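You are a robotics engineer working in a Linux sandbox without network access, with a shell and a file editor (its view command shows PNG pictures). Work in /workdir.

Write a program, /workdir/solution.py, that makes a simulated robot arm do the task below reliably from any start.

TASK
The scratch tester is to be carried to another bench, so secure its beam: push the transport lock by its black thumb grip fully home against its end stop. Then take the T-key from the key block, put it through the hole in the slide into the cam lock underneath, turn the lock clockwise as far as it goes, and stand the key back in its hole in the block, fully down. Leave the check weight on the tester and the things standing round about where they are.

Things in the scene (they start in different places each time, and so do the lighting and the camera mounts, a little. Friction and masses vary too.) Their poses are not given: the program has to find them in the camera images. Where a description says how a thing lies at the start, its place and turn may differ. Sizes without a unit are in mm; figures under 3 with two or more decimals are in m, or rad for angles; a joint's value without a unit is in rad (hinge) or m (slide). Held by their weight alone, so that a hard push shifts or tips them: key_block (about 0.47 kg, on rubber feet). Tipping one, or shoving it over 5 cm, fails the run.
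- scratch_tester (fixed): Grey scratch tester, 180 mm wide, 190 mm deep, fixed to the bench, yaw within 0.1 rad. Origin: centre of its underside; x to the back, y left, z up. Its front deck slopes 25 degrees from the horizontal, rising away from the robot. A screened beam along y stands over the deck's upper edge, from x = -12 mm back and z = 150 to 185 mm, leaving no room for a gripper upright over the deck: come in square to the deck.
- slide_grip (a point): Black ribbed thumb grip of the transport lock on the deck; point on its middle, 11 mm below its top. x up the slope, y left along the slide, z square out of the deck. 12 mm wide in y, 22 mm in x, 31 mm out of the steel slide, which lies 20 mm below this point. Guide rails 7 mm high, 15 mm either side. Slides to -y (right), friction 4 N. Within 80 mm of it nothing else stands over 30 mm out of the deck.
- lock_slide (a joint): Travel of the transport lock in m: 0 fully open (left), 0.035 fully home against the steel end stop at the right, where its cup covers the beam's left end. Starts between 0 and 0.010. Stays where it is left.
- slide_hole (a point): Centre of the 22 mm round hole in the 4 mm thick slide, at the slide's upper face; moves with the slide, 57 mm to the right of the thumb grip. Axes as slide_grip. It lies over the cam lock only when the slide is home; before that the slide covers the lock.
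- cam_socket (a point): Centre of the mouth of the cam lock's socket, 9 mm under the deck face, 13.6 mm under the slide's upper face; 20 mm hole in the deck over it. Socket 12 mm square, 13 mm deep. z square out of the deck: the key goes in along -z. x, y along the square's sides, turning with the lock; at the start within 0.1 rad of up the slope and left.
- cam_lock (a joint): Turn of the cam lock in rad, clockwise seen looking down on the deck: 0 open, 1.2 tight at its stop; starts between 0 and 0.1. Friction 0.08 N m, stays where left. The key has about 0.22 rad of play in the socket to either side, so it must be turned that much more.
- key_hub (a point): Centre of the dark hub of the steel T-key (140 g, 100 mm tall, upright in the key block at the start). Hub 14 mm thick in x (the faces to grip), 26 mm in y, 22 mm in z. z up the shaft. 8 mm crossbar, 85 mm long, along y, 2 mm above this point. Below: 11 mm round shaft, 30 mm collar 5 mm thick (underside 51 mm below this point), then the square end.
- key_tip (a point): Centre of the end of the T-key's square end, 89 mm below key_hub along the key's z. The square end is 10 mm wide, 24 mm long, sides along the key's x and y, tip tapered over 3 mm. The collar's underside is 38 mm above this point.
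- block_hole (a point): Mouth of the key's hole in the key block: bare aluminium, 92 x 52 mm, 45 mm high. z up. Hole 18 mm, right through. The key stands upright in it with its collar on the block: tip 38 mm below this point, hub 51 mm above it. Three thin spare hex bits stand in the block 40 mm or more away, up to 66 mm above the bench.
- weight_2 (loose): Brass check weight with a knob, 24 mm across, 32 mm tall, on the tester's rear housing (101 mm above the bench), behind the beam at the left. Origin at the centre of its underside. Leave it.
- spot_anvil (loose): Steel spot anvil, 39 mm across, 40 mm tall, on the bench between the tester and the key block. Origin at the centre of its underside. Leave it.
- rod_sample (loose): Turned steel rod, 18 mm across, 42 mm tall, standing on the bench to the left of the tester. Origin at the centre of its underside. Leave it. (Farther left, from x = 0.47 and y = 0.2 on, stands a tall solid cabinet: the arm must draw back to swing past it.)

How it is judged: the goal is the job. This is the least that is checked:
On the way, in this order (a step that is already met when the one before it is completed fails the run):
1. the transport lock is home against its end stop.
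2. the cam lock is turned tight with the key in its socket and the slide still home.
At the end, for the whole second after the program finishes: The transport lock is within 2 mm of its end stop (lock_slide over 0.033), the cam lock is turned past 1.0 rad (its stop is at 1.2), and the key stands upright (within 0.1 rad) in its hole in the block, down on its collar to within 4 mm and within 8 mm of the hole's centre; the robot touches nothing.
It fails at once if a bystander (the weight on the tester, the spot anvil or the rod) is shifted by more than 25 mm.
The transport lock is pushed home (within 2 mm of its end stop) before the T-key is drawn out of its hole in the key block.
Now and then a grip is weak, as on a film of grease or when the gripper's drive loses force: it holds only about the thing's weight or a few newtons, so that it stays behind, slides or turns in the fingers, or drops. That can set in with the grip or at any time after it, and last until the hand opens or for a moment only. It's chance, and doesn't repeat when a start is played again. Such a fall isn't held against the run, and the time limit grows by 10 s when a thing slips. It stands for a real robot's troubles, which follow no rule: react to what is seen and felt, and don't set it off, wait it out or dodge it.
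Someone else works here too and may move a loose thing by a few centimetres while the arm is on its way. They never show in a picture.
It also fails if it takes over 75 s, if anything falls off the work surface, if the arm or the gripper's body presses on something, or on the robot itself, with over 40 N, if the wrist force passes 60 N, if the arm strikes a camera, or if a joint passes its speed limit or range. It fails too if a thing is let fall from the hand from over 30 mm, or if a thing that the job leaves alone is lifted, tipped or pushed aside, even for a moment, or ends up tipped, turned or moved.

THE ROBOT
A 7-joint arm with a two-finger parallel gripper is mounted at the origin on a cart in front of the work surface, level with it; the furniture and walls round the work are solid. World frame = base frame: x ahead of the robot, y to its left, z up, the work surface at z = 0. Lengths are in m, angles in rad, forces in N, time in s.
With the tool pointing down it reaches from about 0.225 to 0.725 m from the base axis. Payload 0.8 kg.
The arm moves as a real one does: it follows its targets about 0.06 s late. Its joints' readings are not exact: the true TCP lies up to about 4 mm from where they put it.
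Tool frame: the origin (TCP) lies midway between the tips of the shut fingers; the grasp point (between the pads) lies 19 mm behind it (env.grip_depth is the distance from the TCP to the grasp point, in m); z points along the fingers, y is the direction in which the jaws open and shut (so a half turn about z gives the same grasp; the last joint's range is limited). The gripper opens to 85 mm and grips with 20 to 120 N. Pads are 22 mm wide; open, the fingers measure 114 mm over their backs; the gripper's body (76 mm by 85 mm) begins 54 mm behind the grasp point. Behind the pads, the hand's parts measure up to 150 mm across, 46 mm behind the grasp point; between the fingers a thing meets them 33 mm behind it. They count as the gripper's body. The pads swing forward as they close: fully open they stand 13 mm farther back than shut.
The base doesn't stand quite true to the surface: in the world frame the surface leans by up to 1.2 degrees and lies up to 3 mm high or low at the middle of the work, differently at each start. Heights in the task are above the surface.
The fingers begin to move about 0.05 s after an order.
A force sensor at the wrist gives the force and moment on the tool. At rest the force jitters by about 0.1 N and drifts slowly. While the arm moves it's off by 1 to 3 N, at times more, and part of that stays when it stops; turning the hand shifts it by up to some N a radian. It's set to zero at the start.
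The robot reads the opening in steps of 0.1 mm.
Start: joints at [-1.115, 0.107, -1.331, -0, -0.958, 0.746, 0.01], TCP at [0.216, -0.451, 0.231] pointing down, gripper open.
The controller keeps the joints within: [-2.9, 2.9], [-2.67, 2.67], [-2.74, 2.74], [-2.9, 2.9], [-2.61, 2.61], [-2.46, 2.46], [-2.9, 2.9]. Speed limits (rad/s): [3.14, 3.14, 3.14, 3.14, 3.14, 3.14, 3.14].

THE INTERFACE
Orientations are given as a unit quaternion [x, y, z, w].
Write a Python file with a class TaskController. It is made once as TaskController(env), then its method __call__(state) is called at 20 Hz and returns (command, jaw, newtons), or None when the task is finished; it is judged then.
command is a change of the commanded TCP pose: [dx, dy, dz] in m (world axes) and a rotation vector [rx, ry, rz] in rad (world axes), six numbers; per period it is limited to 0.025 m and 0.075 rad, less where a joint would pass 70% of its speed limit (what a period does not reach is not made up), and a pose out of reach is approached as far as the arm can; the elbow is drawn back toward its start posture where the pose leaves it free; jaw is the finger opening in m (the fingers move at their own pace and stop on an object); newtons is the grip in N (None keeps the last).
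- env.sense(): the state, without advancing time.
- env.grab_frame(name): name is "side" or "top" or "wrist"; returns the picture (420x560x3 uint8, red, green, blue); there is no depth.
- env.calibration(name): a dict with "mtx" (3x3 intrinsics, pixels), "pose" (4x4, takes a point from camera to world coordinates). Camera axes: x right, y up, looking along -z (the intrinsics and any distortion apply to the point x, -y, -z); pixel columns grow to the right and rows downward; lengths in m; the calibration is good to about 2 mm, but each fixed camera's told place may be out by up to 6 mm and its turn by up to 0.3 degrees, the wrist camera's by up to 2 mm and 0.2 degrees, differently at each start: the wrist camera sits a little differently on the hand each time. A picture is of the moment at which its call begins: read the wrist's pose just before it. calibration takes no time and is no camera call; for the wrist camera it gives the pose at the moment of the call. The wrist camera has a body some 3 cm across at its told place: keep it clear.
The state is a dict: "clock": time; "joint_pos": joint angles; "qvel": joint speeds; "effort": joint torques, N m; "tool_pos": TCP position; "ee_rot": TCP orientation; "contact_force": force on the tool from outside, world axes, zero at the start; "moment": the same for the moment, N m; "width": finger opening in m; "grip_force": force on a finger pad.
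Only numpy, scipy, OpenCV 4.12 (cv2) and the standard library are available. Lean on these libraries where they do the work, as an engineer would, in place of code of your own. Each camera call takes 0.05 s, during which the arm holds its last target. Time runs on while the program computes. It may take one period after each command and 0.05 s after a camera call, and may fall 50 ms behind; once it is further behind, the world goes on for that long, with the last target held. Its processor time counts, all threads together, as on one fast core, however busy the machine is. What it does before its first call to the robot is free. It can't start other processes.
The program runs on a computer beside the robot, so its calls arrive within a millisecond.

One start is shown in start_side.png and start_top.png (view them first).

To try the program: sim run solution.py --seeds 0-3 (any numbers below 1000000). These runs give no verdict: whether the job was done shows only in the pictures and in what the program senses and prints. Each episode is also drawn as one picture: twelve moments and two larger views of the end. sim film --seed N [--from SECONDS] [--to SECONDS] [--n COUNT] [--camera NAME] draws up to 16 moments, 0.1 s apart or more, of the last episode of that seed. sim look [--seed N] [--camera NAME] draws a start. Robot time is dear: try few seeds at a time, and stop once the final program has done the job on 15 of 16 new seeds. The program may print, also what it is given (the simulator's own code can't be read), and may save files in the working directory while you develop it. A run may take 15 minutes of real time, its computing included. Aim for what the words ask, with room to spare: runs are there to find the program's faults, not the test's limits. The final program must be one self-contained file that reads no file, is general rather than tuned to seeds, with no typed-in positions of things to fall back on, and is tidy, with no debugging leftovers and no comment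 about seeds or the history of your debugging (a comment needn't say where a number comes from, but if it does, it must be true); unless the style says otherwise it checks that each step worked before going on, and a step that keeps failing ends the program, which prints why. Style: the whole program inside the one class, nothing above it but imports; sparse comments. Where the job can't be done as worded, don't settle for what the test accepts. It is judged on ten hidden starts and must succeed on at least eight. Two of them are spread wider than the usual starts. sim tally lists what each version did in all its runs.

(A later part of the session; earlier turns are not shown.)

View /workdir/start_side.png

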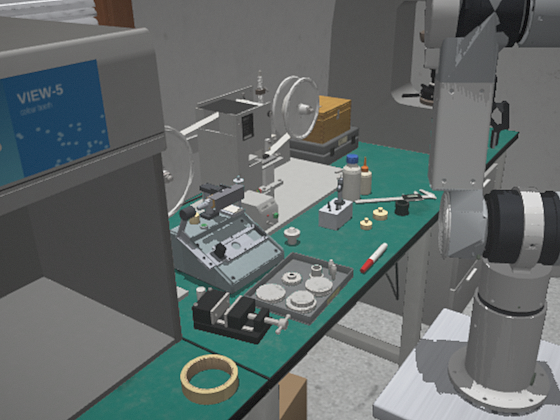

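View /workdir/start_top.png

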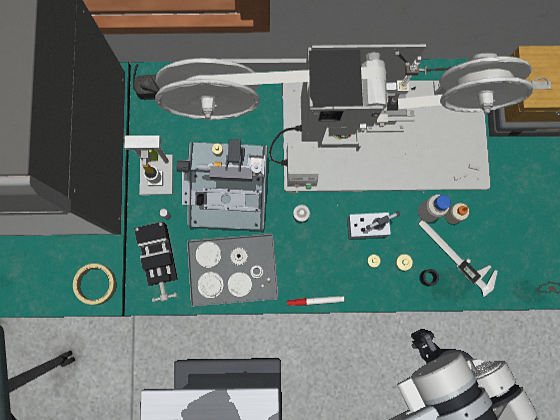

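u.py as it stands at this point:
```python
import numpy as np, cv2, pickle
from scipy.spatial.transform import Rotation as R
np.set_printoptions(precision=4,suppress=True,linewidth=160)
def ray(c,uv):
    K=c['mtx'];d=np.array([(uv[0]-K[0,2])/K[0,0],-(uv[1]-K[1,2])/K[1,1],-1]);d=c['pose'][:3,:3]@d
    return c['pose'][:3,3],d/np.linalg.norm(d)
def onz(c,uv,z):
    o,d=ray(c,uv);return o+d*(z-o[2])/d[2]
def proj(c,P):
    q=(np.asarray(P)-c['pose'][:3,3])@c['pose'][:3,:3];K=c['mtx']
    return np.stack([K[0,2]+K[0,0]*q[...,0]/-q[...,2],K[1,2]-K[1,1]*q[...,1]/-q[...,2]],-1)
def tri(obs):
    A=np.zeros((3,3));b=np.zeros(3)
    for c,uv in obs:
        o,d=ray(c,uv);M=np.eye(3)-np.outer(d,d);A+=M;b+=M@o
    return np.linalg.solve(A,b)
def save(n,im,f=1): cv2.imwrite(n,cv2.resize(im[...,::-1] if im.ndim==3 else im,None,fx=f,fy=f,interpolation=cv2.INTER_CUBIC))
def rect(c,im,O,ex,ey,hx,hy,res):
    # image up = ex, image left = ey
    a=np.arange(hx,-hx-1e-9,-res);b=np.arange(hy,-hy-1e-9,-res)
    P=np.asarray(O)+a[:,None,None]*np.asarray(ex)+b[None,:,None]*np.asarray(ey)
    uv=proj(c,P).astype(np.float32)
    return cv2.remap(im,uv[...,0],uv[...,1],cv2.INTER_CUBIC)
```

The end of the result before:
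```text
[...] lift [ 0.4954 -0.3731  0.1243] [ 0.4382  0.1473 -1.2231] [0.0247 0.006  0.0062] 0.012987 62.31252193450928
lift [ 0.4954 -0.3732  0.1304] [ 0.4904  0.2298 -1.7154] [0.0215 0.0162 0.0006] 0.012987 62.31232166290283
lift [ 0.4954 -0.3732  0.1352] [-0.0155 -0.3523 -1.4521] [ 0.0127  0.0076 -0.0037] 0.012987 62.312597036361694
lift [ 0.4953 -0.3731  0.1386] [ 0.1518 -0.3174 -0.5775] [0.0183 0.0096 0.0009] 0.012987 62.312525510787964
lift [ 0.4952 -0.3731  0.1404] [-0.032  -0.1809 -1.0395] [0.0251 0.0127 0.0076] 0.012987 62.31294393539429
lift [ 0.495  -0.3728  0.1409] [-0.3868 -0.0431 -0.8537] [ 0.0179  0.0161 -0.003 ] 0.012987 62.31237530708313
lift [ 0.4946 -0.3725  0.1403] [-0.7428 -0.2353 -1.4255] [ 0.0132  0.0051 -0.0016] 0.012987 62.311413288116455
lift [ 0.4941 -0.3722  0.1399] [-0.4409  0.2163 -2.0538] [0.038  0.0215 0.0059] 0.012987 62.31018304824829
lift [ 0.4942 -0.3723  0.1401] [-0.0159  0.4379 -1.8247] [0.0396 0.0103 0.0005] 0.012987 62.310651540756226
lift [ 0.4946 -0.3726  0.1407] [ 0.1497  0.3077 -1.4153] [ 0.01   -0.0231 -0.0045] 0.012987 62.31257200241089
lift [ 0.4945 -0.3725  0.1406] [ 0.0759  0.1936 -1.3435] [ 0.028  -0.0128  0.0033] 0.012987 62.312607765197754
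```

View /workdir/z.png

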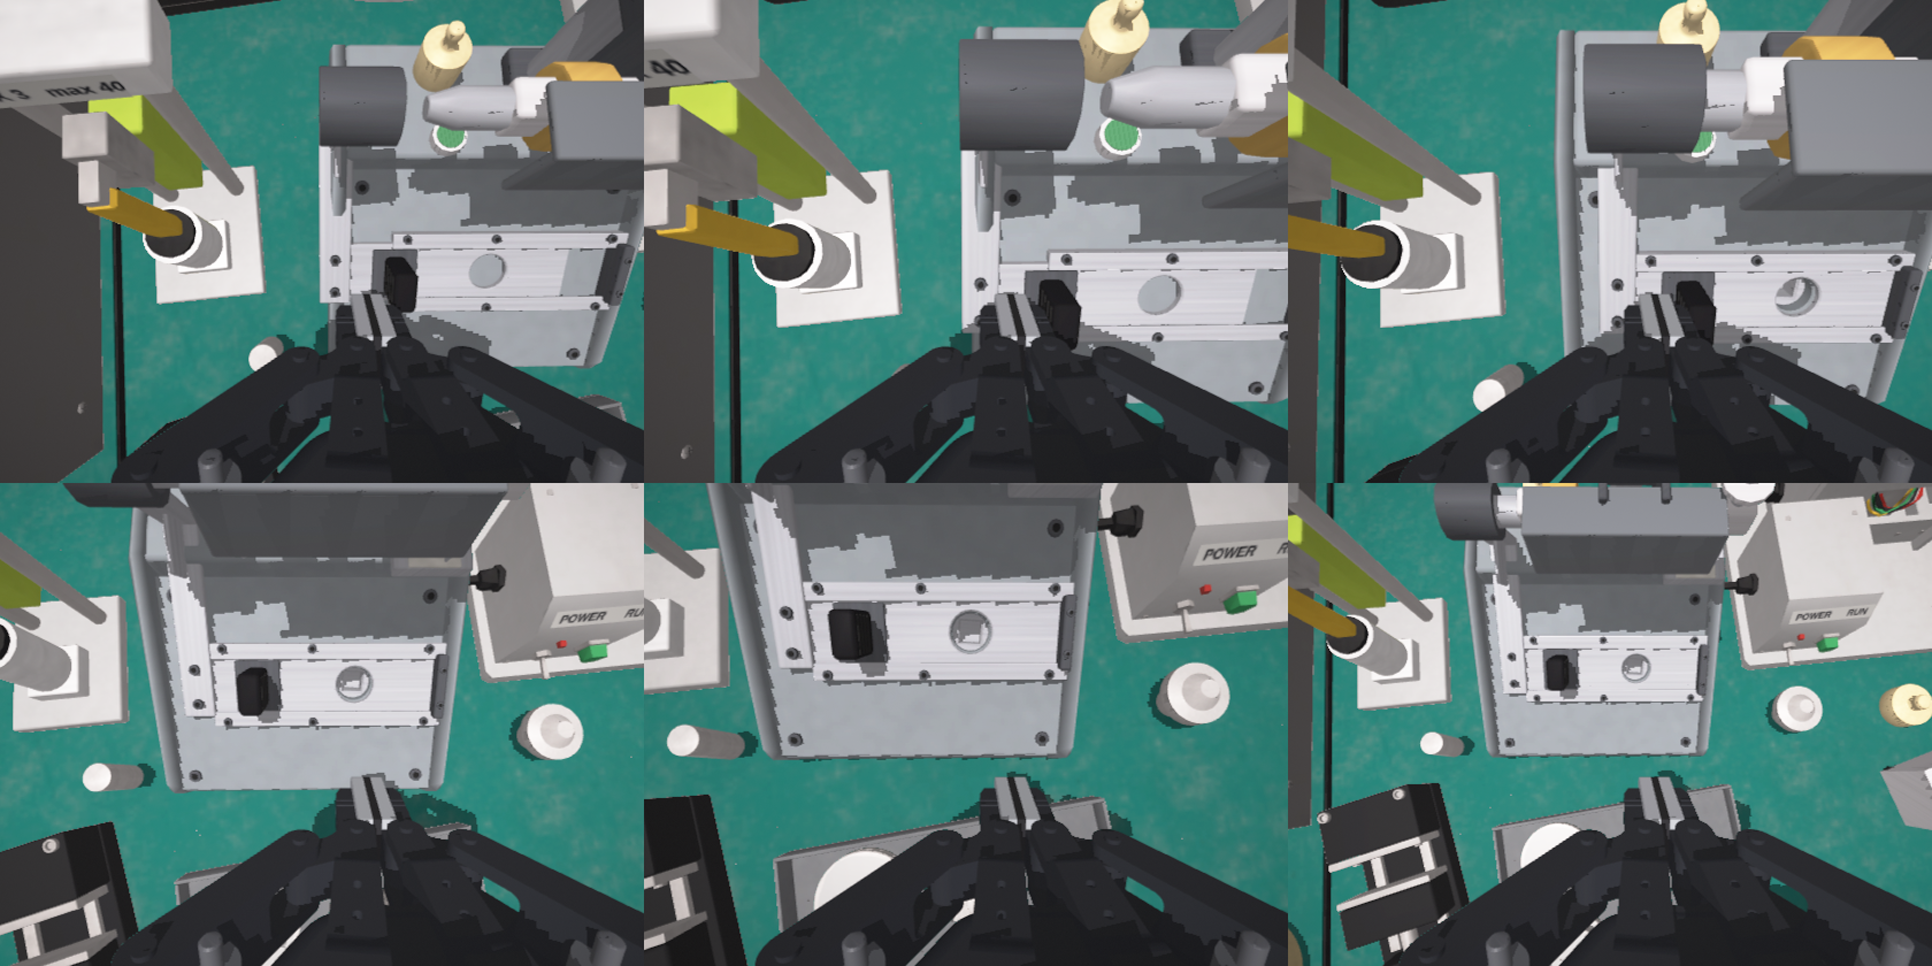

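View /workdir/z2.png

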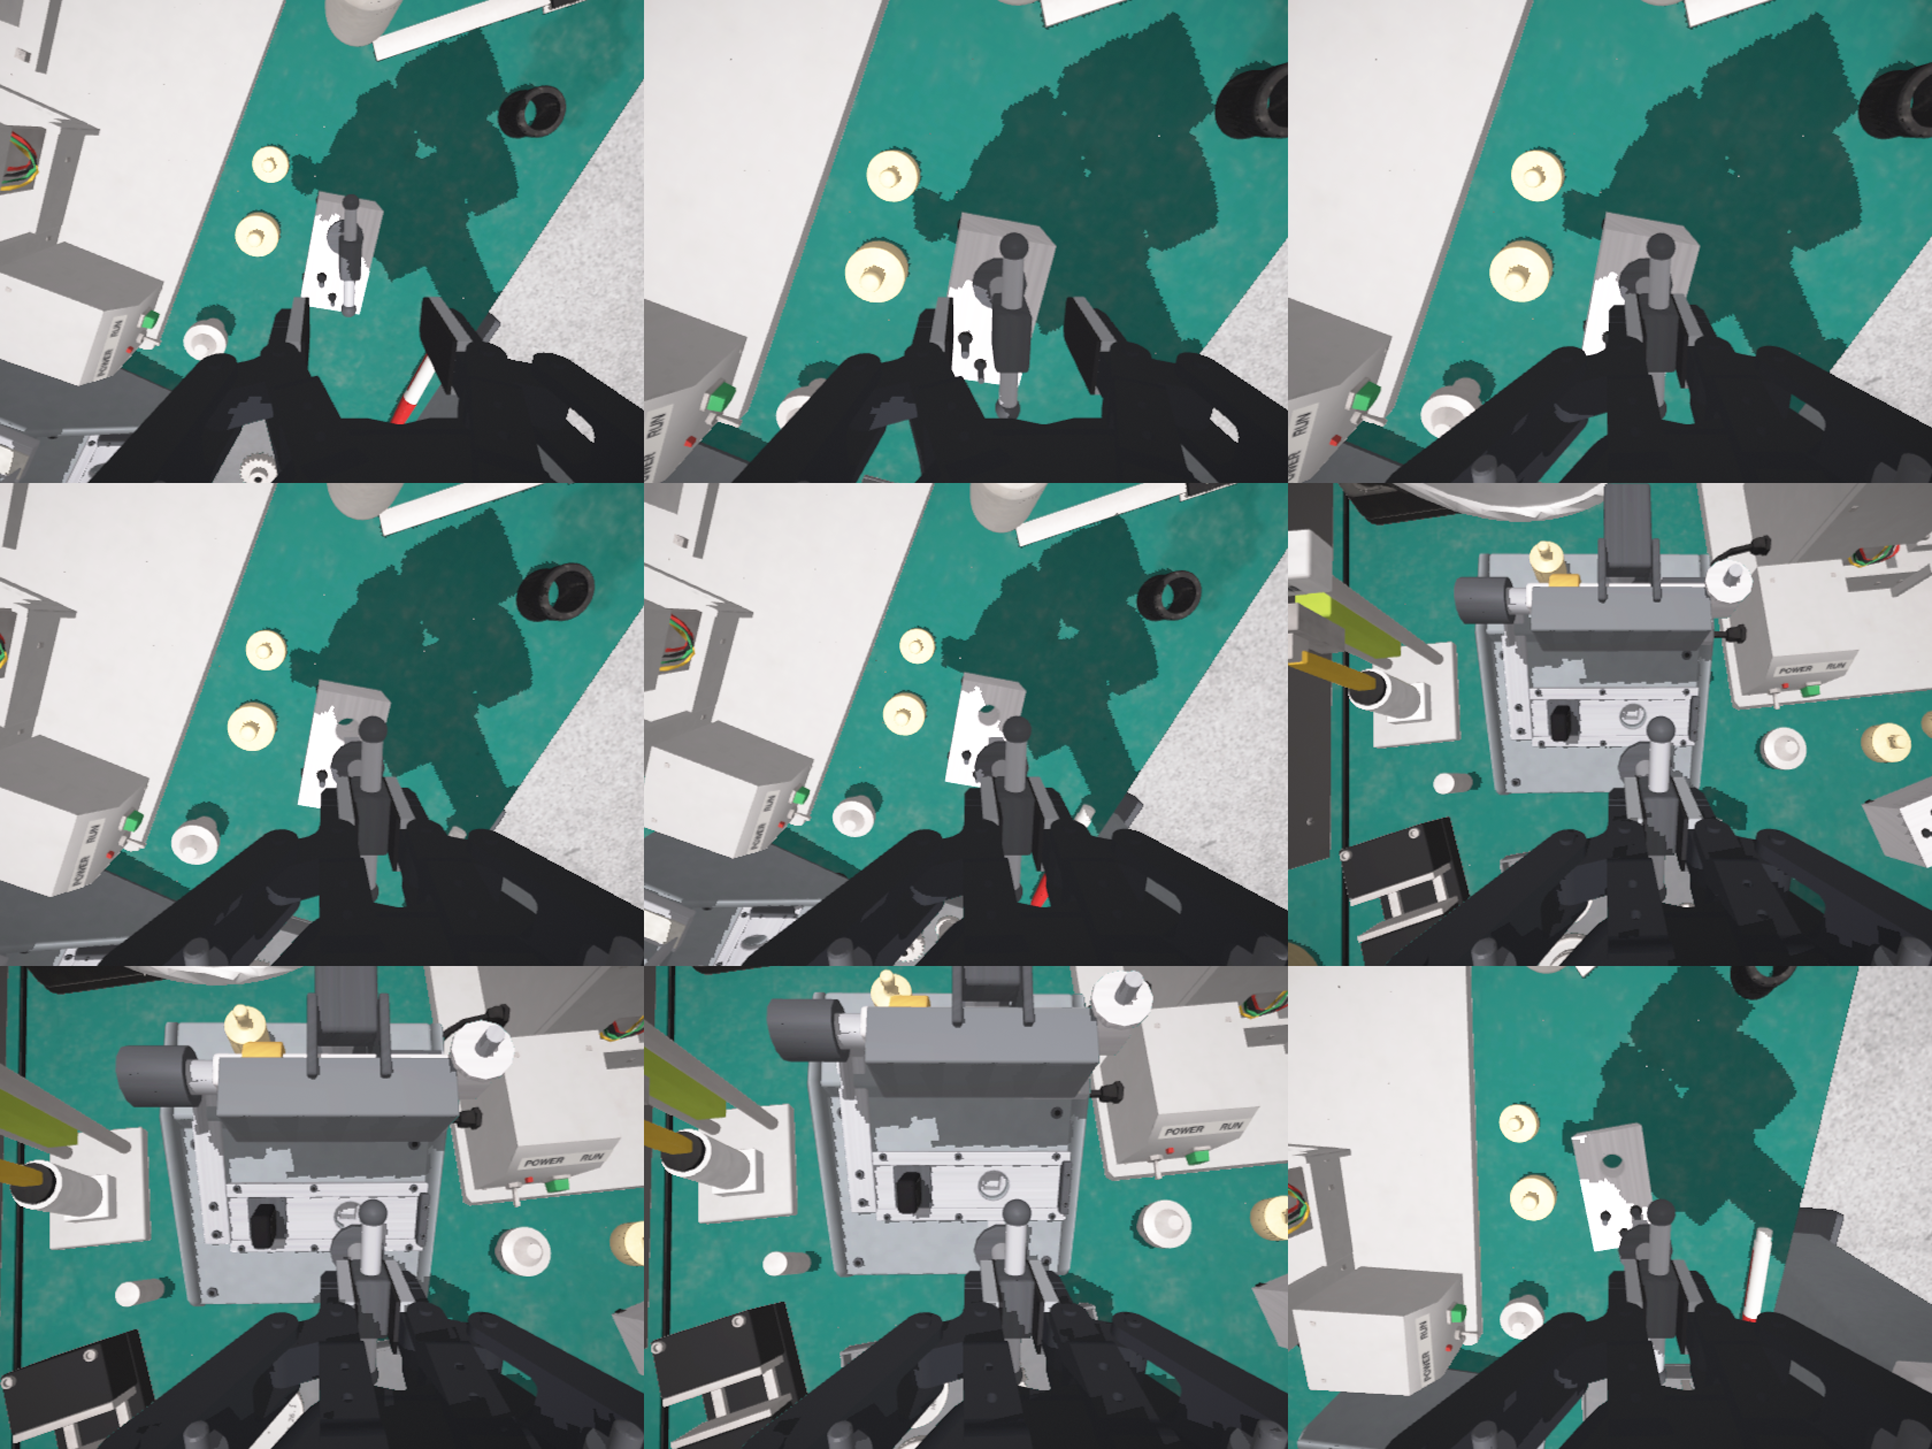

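```bash
cd /workdir; python3 -c "
from u import *
P,L=pickle.load(open('d/p2.pkl','rb'))
D=R.from_euler('ZYX',[-.114,-.4395,0.0]); O=np.array([.6076,-.0507,.0683]);M=D.as_matrix()
save('z.png',np.hstack([P[i][3][160:380,260:370] for i in (8,10,11,12)]),4.3)
r=[]
for z in (.003,-.0105):
  r.append(np.hstack([rect(P[i][2],P[i][3],O+M@[0,-.03,z],M[:,0],M[:,1],.02,.02,.0001) for i in (3,4,5,13)]))
im=np.vstack(r).copy()
for k in range(4): cv2.line(im,(200+401*k,0),(200+401*k,802),(255,0,0))
for k in range(2): cv2.line(im,(0,200+401*k),(1700,200+401*k),(255,0,0))
save('z2.png',im)
print(max((np.linalg.norm(s['contact_force']),s['clock']) for t,p,s in L))
for i in (8,10,11):
  s=P[i][1];T=np.eye(4);T[:3,:3]=R.from_quat(s['ee_rot']).as_matrix();T[:3,3]=s['tool_pos'];print(np.linalg.inv(T)@P[i][2]['pose'])
"
```

View /workdir/z.png

View /workdir/z2.png

```text
(np.float64(36.716110485318325), 8.75)
[[-0.0001  0.954   0.2999  0.0767]
 [ 1.      0.0003 -0.0005 -0.017 ]
 [-0.0006  0.2999 -0.954  -0.1416]
 [ 0.      0.      0.      1.    ]]
[[-0.0001  0.954   0.2999  0.0767]
 [ 1.      0.0003 -0.0005 -0.017 ]
 [-0.0006  0.2999 -0.954  -0.1416]
 [ 0.      0.      0.      1.    ]]
[[-0.0001  0.954   0.2999  0.0767]
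 [ 1.      0.0003 -0.0005 -0.017 ]
 [-0.0005  0.2999 -0.954  -0.1416]
 [ 0.      0.      0.      1.    ]]
```

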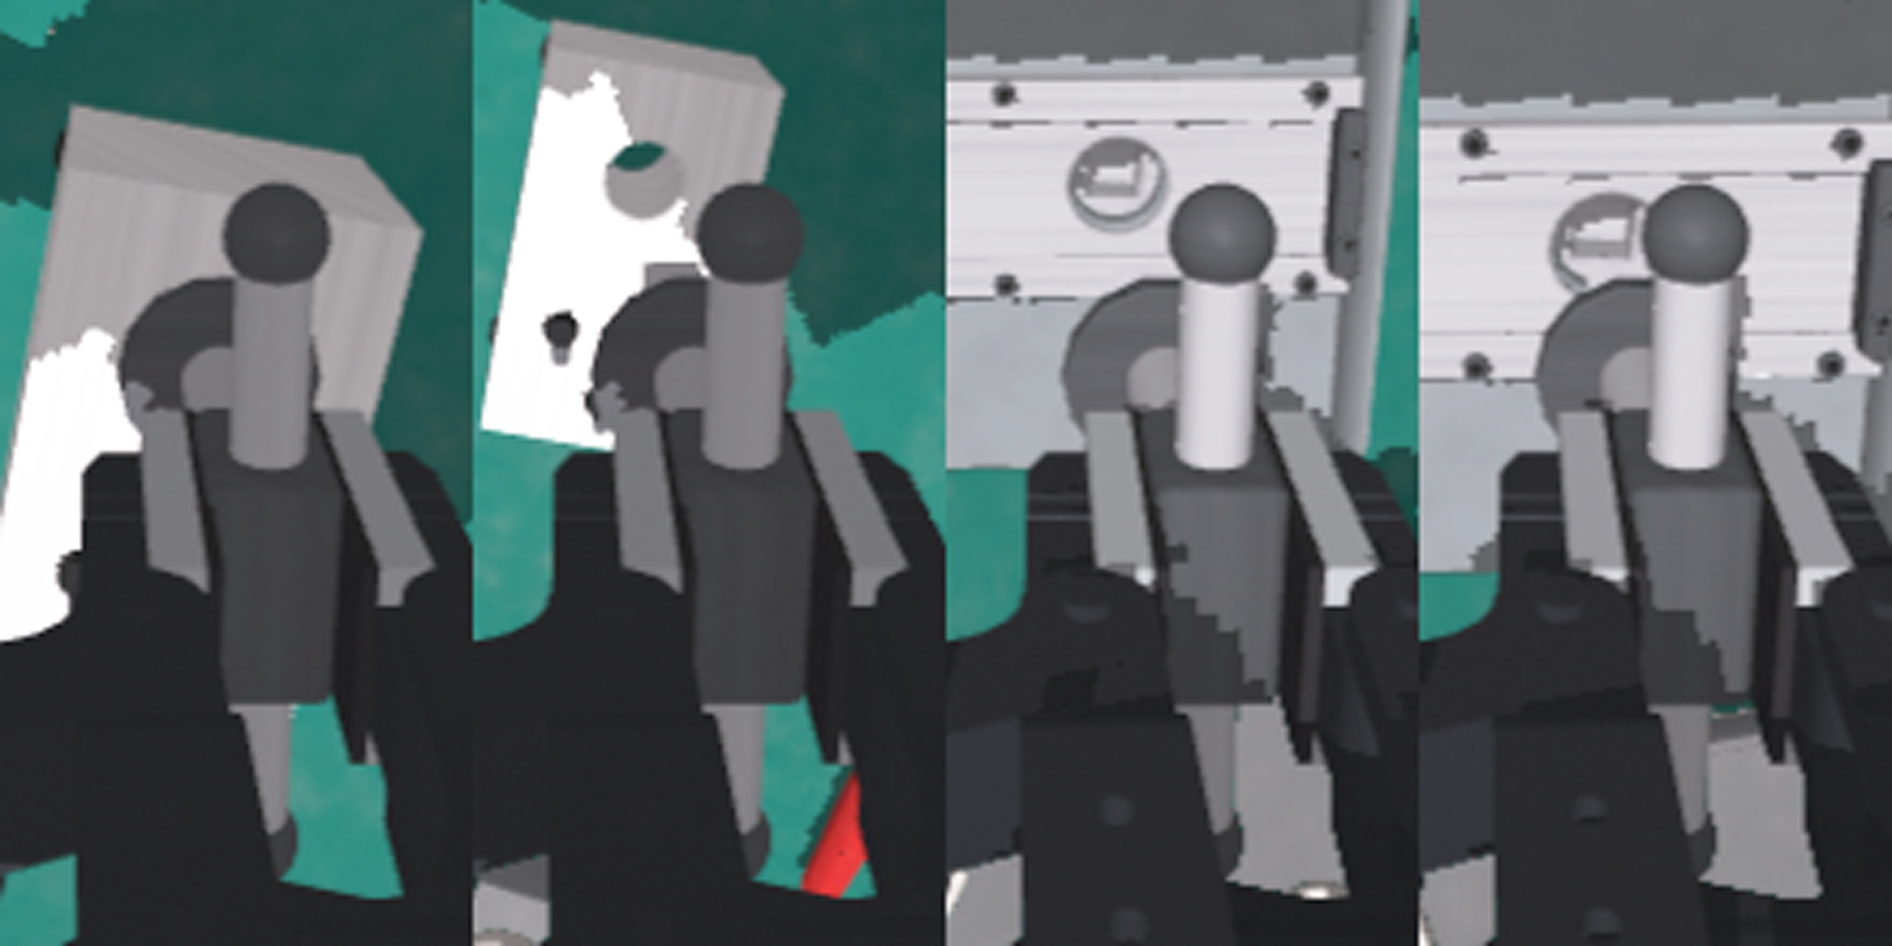

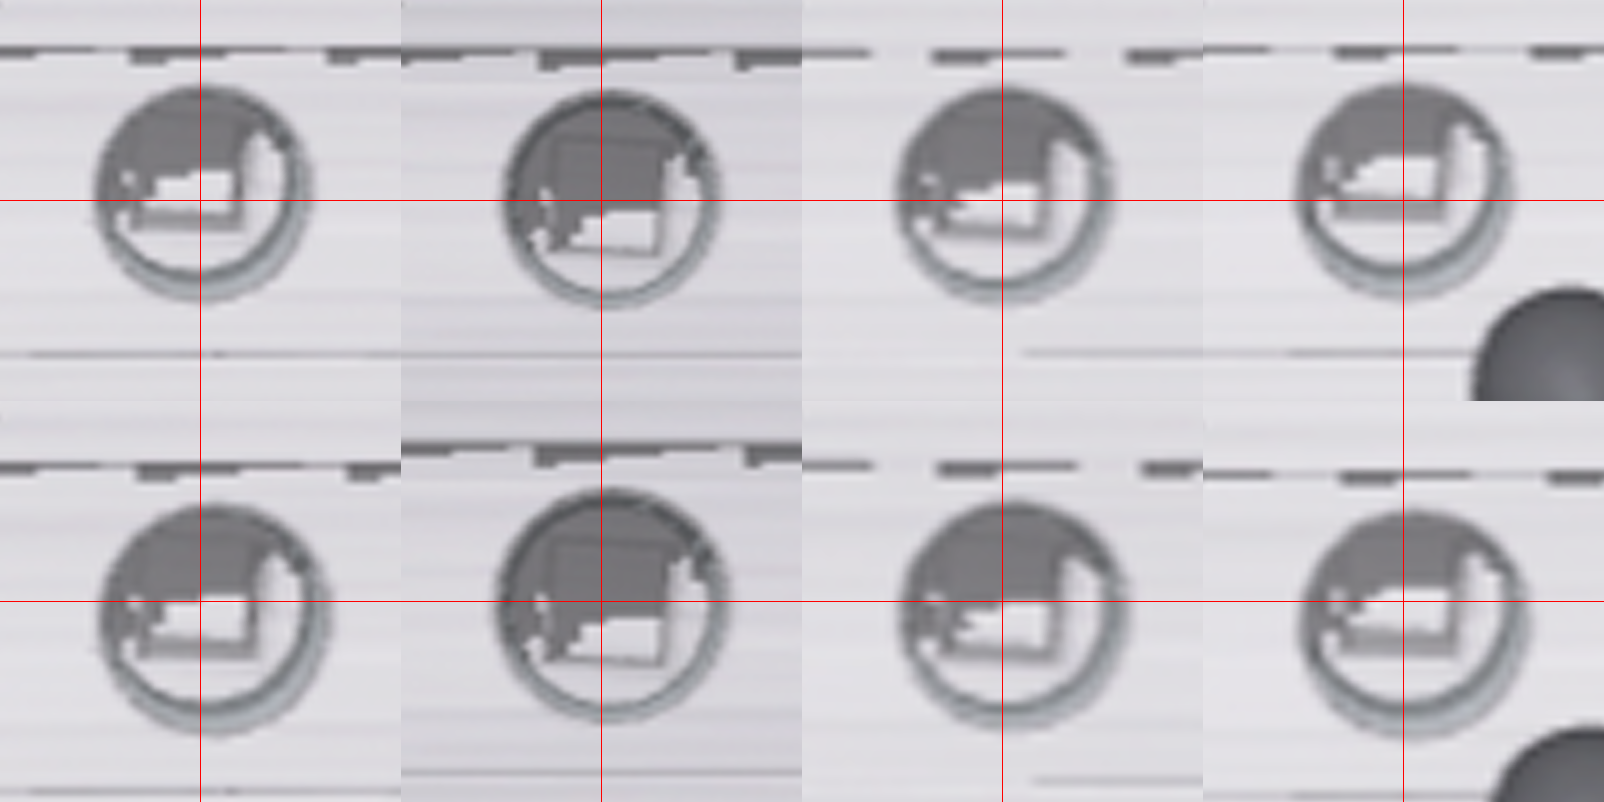

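```bash
cd /workdir; cat > vis.py <<'E'
from itertools import product
from types import SimpleNamespace

import cv2
import numpy as np
from scipy.optimize import least_squares
from scipy.spatial.transform import Rotation


class TaskController:
    # Deck frame: x up the slope, y left, z out of the deck; origin on the slide's
    # centre line, midway across the tester, level with the heads of the deck screws.
    SLOPE = np.radians(25)
    DECK_HEIGHT = 0.068
    SCREWS = np.array([(x, y, 0) for x in (0.0495, -0.0595) for y in (0.071, -0.071)]
                      + [(x, y, 0.005) for x in (0.0215, -0.0215) for y in (0.045, -0.0055, -0.072)])
    SOCKET = np.array([0, -0.0303, -0.0108])
    GRIP_HOME = np.array([0, 0.0267, 0.023])
    SLIDE_SCREWS_HOME = np.array([(x, 0.0605, 0.009) for x in (0.01, -0.01)])

    # Block frame: origin at the mouth of the hole, x along the block, away from the bits.
    BLOCK_HEIGHT = 0.045
    BLOCK_CENTRE = np.array([-0.02, 0, 0])
    BITS = np.array([(-0.038, 0.012, 0), (-0.038, -0.012, 0), (-0.054, 0, 0)])

    # Key frame: origin at the hub, x along the crossbar, z up the shaft.
    TIP, COLLAR = 0.089, 0.051
    BALLS = np.array([(0.037, 0, 0.002), (-0.037, 0, 0.002)])

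    def build_models(self):
        def box(x, y, z):
            return np.array(list(product(x, y, z)))

        def rod(radius, ends):
            turns = np.linspace(0, 2 * np.pi, 32, endpoint=False)
            return np.array([(radius * np.cos(a), radius * np.sin(a), z) for a in turns for z in ends])

        ball = np.vstack([rod(0.0055 * np.cos(a), [0.0055 * np.sin(a)]) for a in np.linspace(-1.5, 1.5, 17)])
        hub = np.vstack([box((-0.013, 0.013), (-0.007, 0.007), (-0.01, 0.01)),
                         box((-0.0125, 0.0125), (-0.006, 0.006), (-0.011, 0.011))])
        bars = [rod(0.004, (s * 0.013, s * 0.033))[:, ::-1] + (0, 0, 0.002) for s in (1, -1)]
        square = np.vstack([box((-0.005, 0.005), (-0.005, 0.005), (-0.065, -0.086)),
                            box((-0.0035, 0.0035), (-0.0035, 0.0035), (-self.TIP,))])
        # Each part is convex; the dark ones give the outline, the bright ones only hide it.
        self.key_model = SimpleNamespace(
            traced=[ball + self.BALLS[0], ball + self.BALLS[1], hub, rod(0.015, (-0.046, -0.051)), square],
            hiding=bars + [rod(0.0055, (-0.011, -0.046))], field="pale")
        self.block_model = SimpleNamespace(
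            traced=[box((-0.066, 0.026), (-0.026, 0.026), (0, -0.043))], hiding=[], field="green")
        self.hand_parts = [box((-0.012, 0.012), (0, 0.014), (-0.038, 0.001)),
                           box((-0.016, 0.016), (0.004, 0.03), (-0.06, -0.018))]

    # ---------------------------------------------------------------- geometry

    @staticmethod
    def pose(position=(0, 0, 0), turn=(0, 0, 0)):
        matrix = np.eye(4)
        matrix[:3, :3] = Rotation.from_rotvec(turn).as_matrix()
        matrix[:3, 3] = position
        return matrix

    @staticmethod
    def place(pose, points):
        return np.asarray(points) @ np.swapaxes(pose[..., :3, :3], -1, -2) + (
            pose[:3, 3] if pose.ndim == 2 else pose[:, None, :3, 3])

    @staticmethod
    def turn_of(pose):
        return Rotation.from_matrix(pose[:3, :3]).as_rotvec()

    @staticmethod
    def yaw_of(pose):
        return np.arctan2(pose[1, 0], pose[0, 0])

    def shifted(self, poses, xs, ys, zs=(0,)):
        shifts = np.array(list(product(xs, ys, zs)))
        result = np.repeat(np.array(poses), len(shifts), axis=0)
        result[:, :3, 3] += np.tile(shifts, (len(poses), 1))
        return result

    # ------------------------------------------------------------------ vision

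    def make_view(self, calibration, picture, tool, width):
        rgb = picture.astype(np.float32)
        red, green = rgb[..., 0], rgb[..., 1]
        grey = cv2.cvtColor(rgb, cv2.COLOR_RGB2GRAY)
        mat = np.clip(2.2 * (green - red) / (green + red + 20), 0, 1)
        shade = np.log(grey + 10)
        return SimpleNamespace(mtx=calibration["mtx"], camera=calibration["pose"], tool=tool, width=width,
                               rgb=rgb, grey=grey, shade=shade, green=mat, pale=shade + mat)

    @staticmethod
    def project(view, points):
        local = (points - view.camera[:3, 3]) @ view.camera[:3, :3]
        depth = np.maximum(-local[..., 2:], 1e-3)
        return local[..., :2] / depth * (view.mtx[0, 0], -view.mtx[1, 1]) + view.mtx[:2, 2]

    @staticmethod
    def on_level(view, pixel, height):
        ray = view.camera[:3, :3] @ (np.linalg.solve(view.mtx, (*pixel, 1)) * (1, -1, -1))
        return view.camera[:3, 3] + ray * (height - view.camera[2, 3]) / ray[2]

    @staticmethod
    def sample(image, pixels):
        return cv2.remap(image, pixels.astype(np.float32), None, cv2.INTER_LINEAR,
                         borderMode=cv2.BORDER_REPLICATE)

    def in_pixels(self, view, point, length):
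        return length * view.mtx[0, 0] / np.linalg.norm(point - view.camera[:3, 3])

    @staticmethod
    def dark_spots(image, radius, blur):
        """How much darker each pixel is than everything on a ring round it."""
        radius = int(round(radius))
        ring = cv2.circle(np.zeros((2 * radius + 1,) * 2, np.uint8), (radius, radius), radius, 1)
        smooth = cv2.GaussianBlur(image, (0, 0), blur)
        return np.maximum(cv2.erode(smooth, ring) - smooth, 0)

    def best_pose(self, view, image, points, poses):
        scores = self.sample(image, self.project(view, self.place(poses, points))).mean(axis=1)
        return poses[scores.argmax()], scores.max()

    def adjust(self, pose, prior, spread, errors):
        """Robust least-squares pose, held to the prior by `spread` (m and rad, its own axes)."""
        spread = np.asarray(spread)
        offset = np.linalg.inv(prior) @ pose

        def at(x):
            return prior @ self.pose(*np.split(x * spread, 2))

        def residuals(x):
            error = errors(at(x)) / 0.5
            return np.r_[np.sign(error) * np.sqrt(np.log1p(error ** 2)), x]

        start = np.r_[offset[:3, 3], self.turn_of(offset)] / spread
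        return at(least_squares(residuals, start, method="lm", ftol=1e-3, max_nfev=60).x)

    def deck_at(self, position, yaw):
        return self.pose(position, (0, 0, yaw)) @ self.pose(turn=(0, -self.SLOPE, 0))

    def spot_deck(self, view):
        """Rough deck pose from the top camera: a black blob with the screw pattern round it."""
        blobs = self.dark_spots(view.shade, 8, 1.5)
        screws = cv2.GaussianBlur(np.minimum(self.dark_spots(view.shade, 2, 0.5), 0.25), (0, 0), 0.8)
        rows, columns = np.nonzero((blobs == cv2.dilate(blobs, np.ones((9, 9)))) & (blobs > 0.25))
        found = []
        for pixel in zip(columns, rows):
            grip = self.on_level(view, pixel, self.DECK_HEIGHT + 0.018)
            if self.within_reach(grip):
                turned = [self.deck_at(grip + (0.008, -0.057, -0.018), a) for a in np.linspace(-0.2, 0.2, 17)]
                steps = np.arange(-0.014, 0.0141, 0.0014)
                found.append(self.best_pose(view, screws, self.SCREWS, self.shifted(turned, steps, steps)))
        return max(found, key=lambda item: item[1], default=(None, 0))

    @staticmethod
    def within_reach(point):
        return (point[..., 0] > 0.3) & (np.hypot(point[..., 0], point[..., 1]) < 0.78)

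    def screw_map(self, view, deck):
        scale = self.in_pixels(view, deck[:3, 3], 0.001)
        return self.dark_spots(view.shade, 3.5 * scale, 0.8 * scale)

    def fit_deck(self, view, guess, doubt):
        """Deck pose from its screws in a wrist picture, or None."""
        spots = self.screw_map(view, guess)
        steps = np.arange(-doubt, doubt + 1e-6, 0.002)
        turned = [self.pose(guess[:3, 3], (0, 0, a)) @ self.pose(turn=self.turn_of(guess))
                  for a in np.linspace(-4, 4, 7) * doubt]
        wide = cv2.GaussianBlur(cv2.dilate(np.minimum(spots, 0.4), np.ones((3, 3))), (0, 0), 1.5)
        deck, _ = self.best_pose(view, wide, self.SCREWS, self.shifted(turned, steps, steps, steps[::3]))
        prior = self.deck_at(deck[:3, 3], self.yaw_of(deck))
        rows, columns = np.nonzero((spots == cv2.dilate(spots, np.ones((5, 5)))) & (spots > 0.15))
        if len(rows) < 6:
            return None
        peaks = np.c_[columns, rows]
        for gate in (6, 2.5):
            gaps = np.linalg.norm(self.project(view, self.place(deck, self.SCREWS))[:, None] - peaks, axis=2)
            seen = gaps.min(axis=1) < gate
            if seen.sum() < 6:
                return None
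            patches = peaks[gaps.argmin(axis=1)[seen], None] + np.array(list(product(range(-2, 3), repeat=2)))
            weights = self.sample(spots, patches)
            weights = np.maximum(weights - 0.5 * weights.max(axis=1, keepdims=True), 0)[..., None]
            centres = (patches * weights).sum(axis=1) / weights.sum(axis=1)
            deck = self.adjust(deck, prior, (0.02, 0.02, 0.02, 0.01, 0.01, 0.1), lambda pose: (
                self.project(view, self.place(pose, self.SCREWS[seen])) - centres).ravel())
        self.dbg = (seen.sum(), np.abs(self.project(view, self.place(deck, self.SCREWS[seen])) - centres).max())
        return deck

    def slide_gap(self, view, deck):
        """How far the slide stands from home, by its two screws and its black grip."""
        gaps = np.arange(-0.004, 0.041, 0.0002)
        poses = np.array([deck @ self.pose((0, gap, 0)) for gap in gaps])
        grip = self.GRIP_HOME + [(x, y, 0.008) for x in (-0.006, 0.006) for y in (-0.003, 0.003)]
        screws = self.sample(self.screw_map(view, deck), self.project(view, self.place(poses, self.SLIDE_SCREWS_HOME)))
        black = self.sample(view.shade, self.project(view, self.place(poses, grip))).mean(axis=1)
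        return gaps[np.argmax(screws.mean(axis=1) - np.maximum(black - black.min() - 0.3, 0))]

    def outline(self, view, model, pose):
        """Visible silhouette points of a model (in its own frame) and their outward image normals."""
        parts = [self.place(pose, part) for part in model.traced + model.hiding]
        pixels = [self.project(view, part).astype(np.float32) for part in parts]
        hulls = [cv2.convexHull(part, returnPoints=False)[:, 0] for part in pixels]
        labels = np.full(view.grey.shape, -1, np.int16)
        for i in np.argsort([-np.linalg.norm(part.mean(axis=0) - view.camera[:3, 3]) for part in parts]):
            cv2.fillConvexPoly(labels, np.round(pixels[i][hulls[i]]).astype(np.int32), int(i))
        for part, side in product(self.hand_parts, (1, -1)):
            finger = self.place(view.tool, (part + (0, view.width / 2, 0)) * (1, side, 1))
            cv2.fillConvexPoly(labels, cv2.convexHull(self.project(view, finger).astype(np.int32)), -2)

        def label(at):
            return cv2.remap(labels, at[None].astype(np.float32), None, cv2.INTER_NEAREST, borderValue=-2)[0]

        points, normals = [], []
        for i, part in enumerate(model.traced):
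            loop = np.r_[hulls[i], hulls[i][0]]
            sides = np.diff(pixels[i][loop], axis=0)
            arc = np.r_[0, np.cumsum(np.linalg.norm(sides, axis=1))]
            stops = np.linspace(0, arc[-1], int(np.clip(arc[-1] / 2.5, 8, 150)) + 2)[1:-1]
            point = np.stack([np.interp(stops, arc, axis) for axis in part[loop].T], axis=1)
            normal = sides[np.searchsorted(arc, stops) - 1][:, ::-1] * (1, -1)
            normal /= np.linalg.norm(normal, axis=1, keepdims=True)
            pixel = self.project(view, self.place(pose, point))
            beyond = label(pixel + 2 * normal)
            rounded = len(part) > 100
            keep = (label(pixel - 1.5 * normal) == i) & (
                (beyond == -1) | ((beyond >= len(model.traced)) & (not rounded)))
            points.append(point[keep])
            normals.append(normal[keep])
        return np.vstack(points), np.vstack(normals)

    def find_edges(self, view, model, pose, reach):
        """Outline points, normals, and the signed distance to the picture's edge (nan if none)."""
        points, normals = self.outline(view, model, pose)
        if not len(points):
            return points, normals, np.zeros(0)
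        pixels = self.project(view, self.place(pose, points))

        def across(image, offsets):
            return self.sample(image, pixels[:, None] + offsets[..., None] * normals[:, None])

        offsets = np.arange(-reach, reach + 0.1, 0.5)
        field = getattr(view, model.field)
        rise = across(field, offsets + 1.25) - across(field, offsets - 1.25)
        rough = offsets[np.argmax(rise * (1 - 0.3 * np.abs(offsets) / reach), axis=1)]
        colours = across(view.rgb, rough[:, None] + np.linspace(-2, 2, 9))
        colours -= colours[:, :1]
        share = (colours * colours[:, -1:]).sum(axis=2) / ((colours[:, -1:] ** 2).sum(axis=2) + 1e-6)
        exact = rough + 2.25 - 0.5 * np.clip(share, 0, 1).sum(axis=1)
        return points, normals, np.where(rise.max(axis=1) > 0.25, exact, np.nan)

    def fit_outline(self, view, model, guess, spread, reaches=(7, 4, 2)):
        """Pose that lays the model's outline on the picture's edges, and the share that matches."""
        pose = guess
        for reach in reaches:
            points, normals, gaps = self.find_edges(view, model, pose, reach)
            found = np.isfinite(gaps)
            if found.sum() < 12:
                return pose, 0.0
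            points, normals = points[found], normals[found]
            edges = self.project(view, self.place(pose, points)) + gaps[found, None] * normals
            pose = self.adjust(pose, guess, spread, lambda trial: (
                (self.project(view, self.place(trial, points)) - edges) * normals).sum(axis=1) * 2 / reach)
        gaps = self.find_edges(view, model, pose, 2)[2]
        return pose, np.sum(np.abs(gaps) < 0.8) / max(len(gaps), 40)

    def level_map(self, view, image, centre, radius, step):
        """The picture resampled on a level square round `centre`; rows run along x."""
        axis = np.arange(-radius, radius, step)
        grid = centre + np.stack(np.meshgrid(axis, axis, 0, indexing="ij"), axis=-1)[:, :, 0]
        return self.sample(image, self.project(view, grid)), grid

    def spot_block(self, view, centre, radius):
        """Rough block pose: a bright rectangle of its size with the green mat round it."""
        step = 0.003
        green, grid = self.level_map(view, view.green, centre, radius, step)
        grey, _ = self.level_map(view, view.grey, centre, radius, step)
        bright = (1 - green) * np.clip(grey / 150, 0, 1)
        x, y = np.mgrid[-24:25, -24:25] * step
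        best = (-np.inf, None)
        for yaw in np.arange(0, np.pi, np.pi / 24):
            out = np.maximum(np.abs(x * np.cos(yaw) + y * np.sin(yaw)) - 0.046,
                             np.abs(y * np.cos(yaw) - x * np.sin(yaw)) - 0.026)
            face, border = (out < 0) & (out > -0.012), (out > 0) & (out < 0.014)
            score = cv2.filter2D(bright, -1, face / face.sum()) * cv2.filter2D(green, -1, border / border.sum())
            score *= self.within_reach(grid)
            at = np.unravel_index(score.argmax(), score.shape)
            if score[at] > best[0]:
                best = score[at], self.pose(grid[at], (0, 0, yaw)) @ self.pose(-self.BLOCK_CENTRE)
        return best[1], best[0]

    def fit_block(self, view, guess):
        """Block pose in a wrist picture, searched for well round the guess, or None."""
        rough, _ = self.spot_block(view, self.place(guess, self.BLOCK_CENTRE), 0.13)
        block, match = self.fit_outline(view, self.block_model, rough,
                                        (0.01, 0.01, 0.003, 0.006, 0.006, 0.2), (12, 6, 3, 2))
        self.dbg = match
        if match < 0.35:
            return None
        scale = self.in_pixels(view, block[:3, 3], 0.001)
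        dark = cv2.blur(view.shade, (int(3 * scale) + 1,) * 2)
        ends = np.array([block, block @ self.pose(2 * self.BLOCK_CENTRE, (0, 0, np.pi))])
        return self.best_pose(view, -dark, self.BITS, ends)[0]

    def fit_key(self, view, candidates, spread, tries=3):
        """Best key pose, starting from the candidates whose ball ends lie on dark spots."""
        radius = self.in_pixels(view, candidates[0, :3, 3], 0.0055)
        dark = cv2.GaussianBlur(view.pale, (0, 0), 1.6 * radius) - cv2.GaussianBlur(view.pale, (0, 0), 0.5 * radius)
        marks = np.vstack([self.BALLS, (0, 0, 0.005)])
        values = self.sample(dark, self.project(view, self.place(candidates, marks)))
        scores = values.mean(axis=1) + values.min(axis=1)
        balls = self.place(candidates, self.BALLS)
        fits = []
        for _ in range(tries):
            i = scores.argmax()
            fits.append(self.fit_outline(view, self.key_model, candidates[i], spread))
            if fits[-1][1] > 0.7:
                break
            scores[np.linalg.norm(balls - balls[i, 0], axis=2).min(axis=1) < 0.008] = -np.inf
        return max(fits, key=lambda fit: fit[1])

    def key_in_block(self, view, block):
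        turned = [block @ self.pose((0, 0, self.COLLAR), (0, 0, a)) for a in np.arange(0, np.pi, 0.06)]
        steps = np.linspace(-0.004, 0.004, 5)
        return self.fit_key(view, self.shifted(turned, steps, steps), (0.005, 0.005, 0.003, 0.01, 0.01, 0.2))
E
cat > t1.py <<'E'
from u import *
import time,sys
from vis import TaskController as TC
c=TC();c.build_models()
def tool(s):
    T=np.eye(4);T[:3,:3]=R.from_quat(s['ee_rot']).as_matrix();T[:3,3]=s['tool_pos'];return T
def V(p): return c.make_view(p[2],p[3],tool(p[1]),p[1]['width'])
def show(T): return 'None' if T is None else f"{T[:3,3]*1000} {R.from_matrix(T[:3,:3]).as_euler('ZYX')}"
def draw(v,items,half=70,f=3):
    im=cv2.resize(v.rgb.astype(np.uint8),None,fx=f,fy=f,interpolation=cv2.INTER_CUBIC)
    for m,T in items:
        p,n,g=c.find_edges(v,m,T,2);px=c.project(v,c.place(T,p))
        for a,b in zip(px,g): cv2.circle(im,tuple(np.round((a+.5)*f-.5).astype(int)),1,(255,255,0) if abs(b)<.8 else (255,0,0),-1)
    x,y=(c.project(v,c.place(T,[0,0,-.02]))*f).astype(int);h=half*f
    return cv2.copyMakeBorder(im,h,h,h,h,0)[y:y+2*h,x:x+2*h]
if __name__=='__main__':
  P1,_=pickle.load(open('d/p1.pkl','rb'));P2,_=pickle.load(open('d/p2.pkl','rb'));o=pickle.load(open('d/p0.pkl','rb'))
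  v=c.make_view(*o['top'],tool(o['st']),.085)
  t=time.time();d,s=c.spot_deck(v);print(show(d),s,time.time()-t)
  t=time.time();b,s=c.spot_block(v,np.array([.5,-.15,.045]),.5);print(show(b),s,time.time()-t)
  for p in P1[4:]+[P2[i] for i in (0,3,4,5,11,12,13)]:
    v=V(p);t=time.time();D=c.fit_deck(v,d,.016);print(show(D),c.dbg,D is not None and c.slide_gap(v,D),time.time()-t)
  ims=[]
  for p in P1[:4]+P2[6:8]:
    v=V(p);t=time.time();B=c.fit_block(v,b);t1=time.time();K,q=c.key_in_block(v,B);print(show(B),c.dbg,show(K),q,t1-t,time.time()-t1);ims.append(draw(v,[(c.block_model,B),(c.key_model,K)]))
  for p in [P2[i] for i in (9,10,14)]:
    v=V(p);B=c.fit_block(v,b);print(show(B),c.dbg)
  H=c.pose((0,0,-.0187),(np.pi,0,0))
  for p in P2[7:15]:
    v=V(p);t=time.time();K,q=c.fit_outline(v,c.key_model,v.tool@H,(.005,.002,.005,.005,.1,.005));E=np.linalg.inv(v.tool@H)@K
    print(show(E),q,c.place(E,[0,0,-.089])*1e3,time.time()-t);ims.append(draw(v,[(c.key_model,K)]))
  save('z.png',np.vstack([np.hstack(ims[i:i+4]) for i in (0,4,8)]))
E
python3 t1.py
```

View /workdir/z.png

```text
[613.576 -48.762  68.   ] [-0.1    -0.4363 -0.    ] 0.044369135 0.06189680099487305
[ 489.8236 -330.6815   45.    ] [1.8326 0.     0.    ] 0.71017 0.30536437034606934
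[607.576 -50.762  70.   ] [-0.1213 -0.4363  0.    ] (np.int64(10), np.float64(1.4675121466252392)) 0.025000000000000012 0.022022485733032227
[607.576 -50.762  70.   ] [-0.1213 -0.4363  0.    ] (np.int64(10), np.float64(2.0172552084052597)) 0.025200000000000014 0.01899552345275879
[607.576 -50.762  64.   ] [-0.1    -0.4363 -0.    ] (np.int64(8), np.float64(1.879960108055343)) 0.026400000000000014 0.020010709762573242
[607.576 -50.762  70.   ] [-0.1213 -0.4363  0.    ] (np.int64(9), np.float64(1.586084417152108)) 0.024400000000000012 0.019589662551879883
None (np.int64(9), np.float64(1.586084417152108)) False 0.014481782913208008
[607.576 -50.762  70.   ] [-0.1213 -0.4363  0.    ] (np.int64(9), np.float64(1.8324379113740292)) 0.025000000000000012 0.019048213958740234
None (np.int64(9), np.float64(1.8324379113740292)) False 0.01569509506225586
[607.576 -50.762  70.   ] [-0.1    -0.4363 -0.    ] (np.int64(8), np.float64(1.7554091572291952)) -0.0009999999999999987 0.019814252853393555
None (np.int64(8), np.float64(1.7554091572291952)) False 0.01740407943725586
[607.576 -50.762  70.   ] [-0.1213 -0.4363  0.    ] (np.int64(9), np.float64(1.9187180364108372)) -0.0007999999999999986 0.020641326904296875
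[607.576 -50.762  70.   ] [-0.1    -0.4363  0.    ] (np.int64(9), np.float64(1.3095108654912053)) -0.00039999999999999845 0.02120804786682129
[607.576 -50.762  70.   ] [-0.1    -0.4363  0.    ] (np.int64(9), np.float64(1.4925888619396517)) -0.0005999999999999985 0.019506454467773438
[607.576 -50.762  70.   ] [-0.1213 -0.4363  0.    ] (np.int64(10), np.float64(1.960530202532425)) -0.00039999999999999845 0.02086782455444336
[ 496.1764 -373.3185   45.    ] [-1.309  0.     0.   ] 0.36363636363636365 [ 494.1764 -371.3185   96.    ] [-1.129  0.    -0.   ] 0.7666666666666667 0.051950693130493164 0.015831470489501953
Traceback (most recent call last):
  File "/workdir/t1.py", line 25, in <module>
    v=V(p);t=time.time();B=c.fit_block(v,b);t1=time.time();K,q=c.key_in_block(v,B);print(show(B),c.dbg,show(K),q,t1-t,time.time()-t1);ims.append(draw(v,[(c.block_model,B),(c.key_model,K)]))
                                                               ~~~~~~~~~~~~~~^^^^^
  File "/workdir/vis.py", line 323, in key_in_block
    turned = [block @ self.pose((0, 0, self.COLLAR), (0, 0, a)) for a in np.arange(0, np.pi, 0.06)]
              ~~~~~~^~~~~~~~~~~~~~~~~~~~~~~~~~~~~~~~~~~~~~~~~~~
ValueError: matmul: Input operand 0 does not have enough dimensions (has 0, gufunc core with signature (n?,k),(k,m?)->(n?,m?) requires 1)
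```

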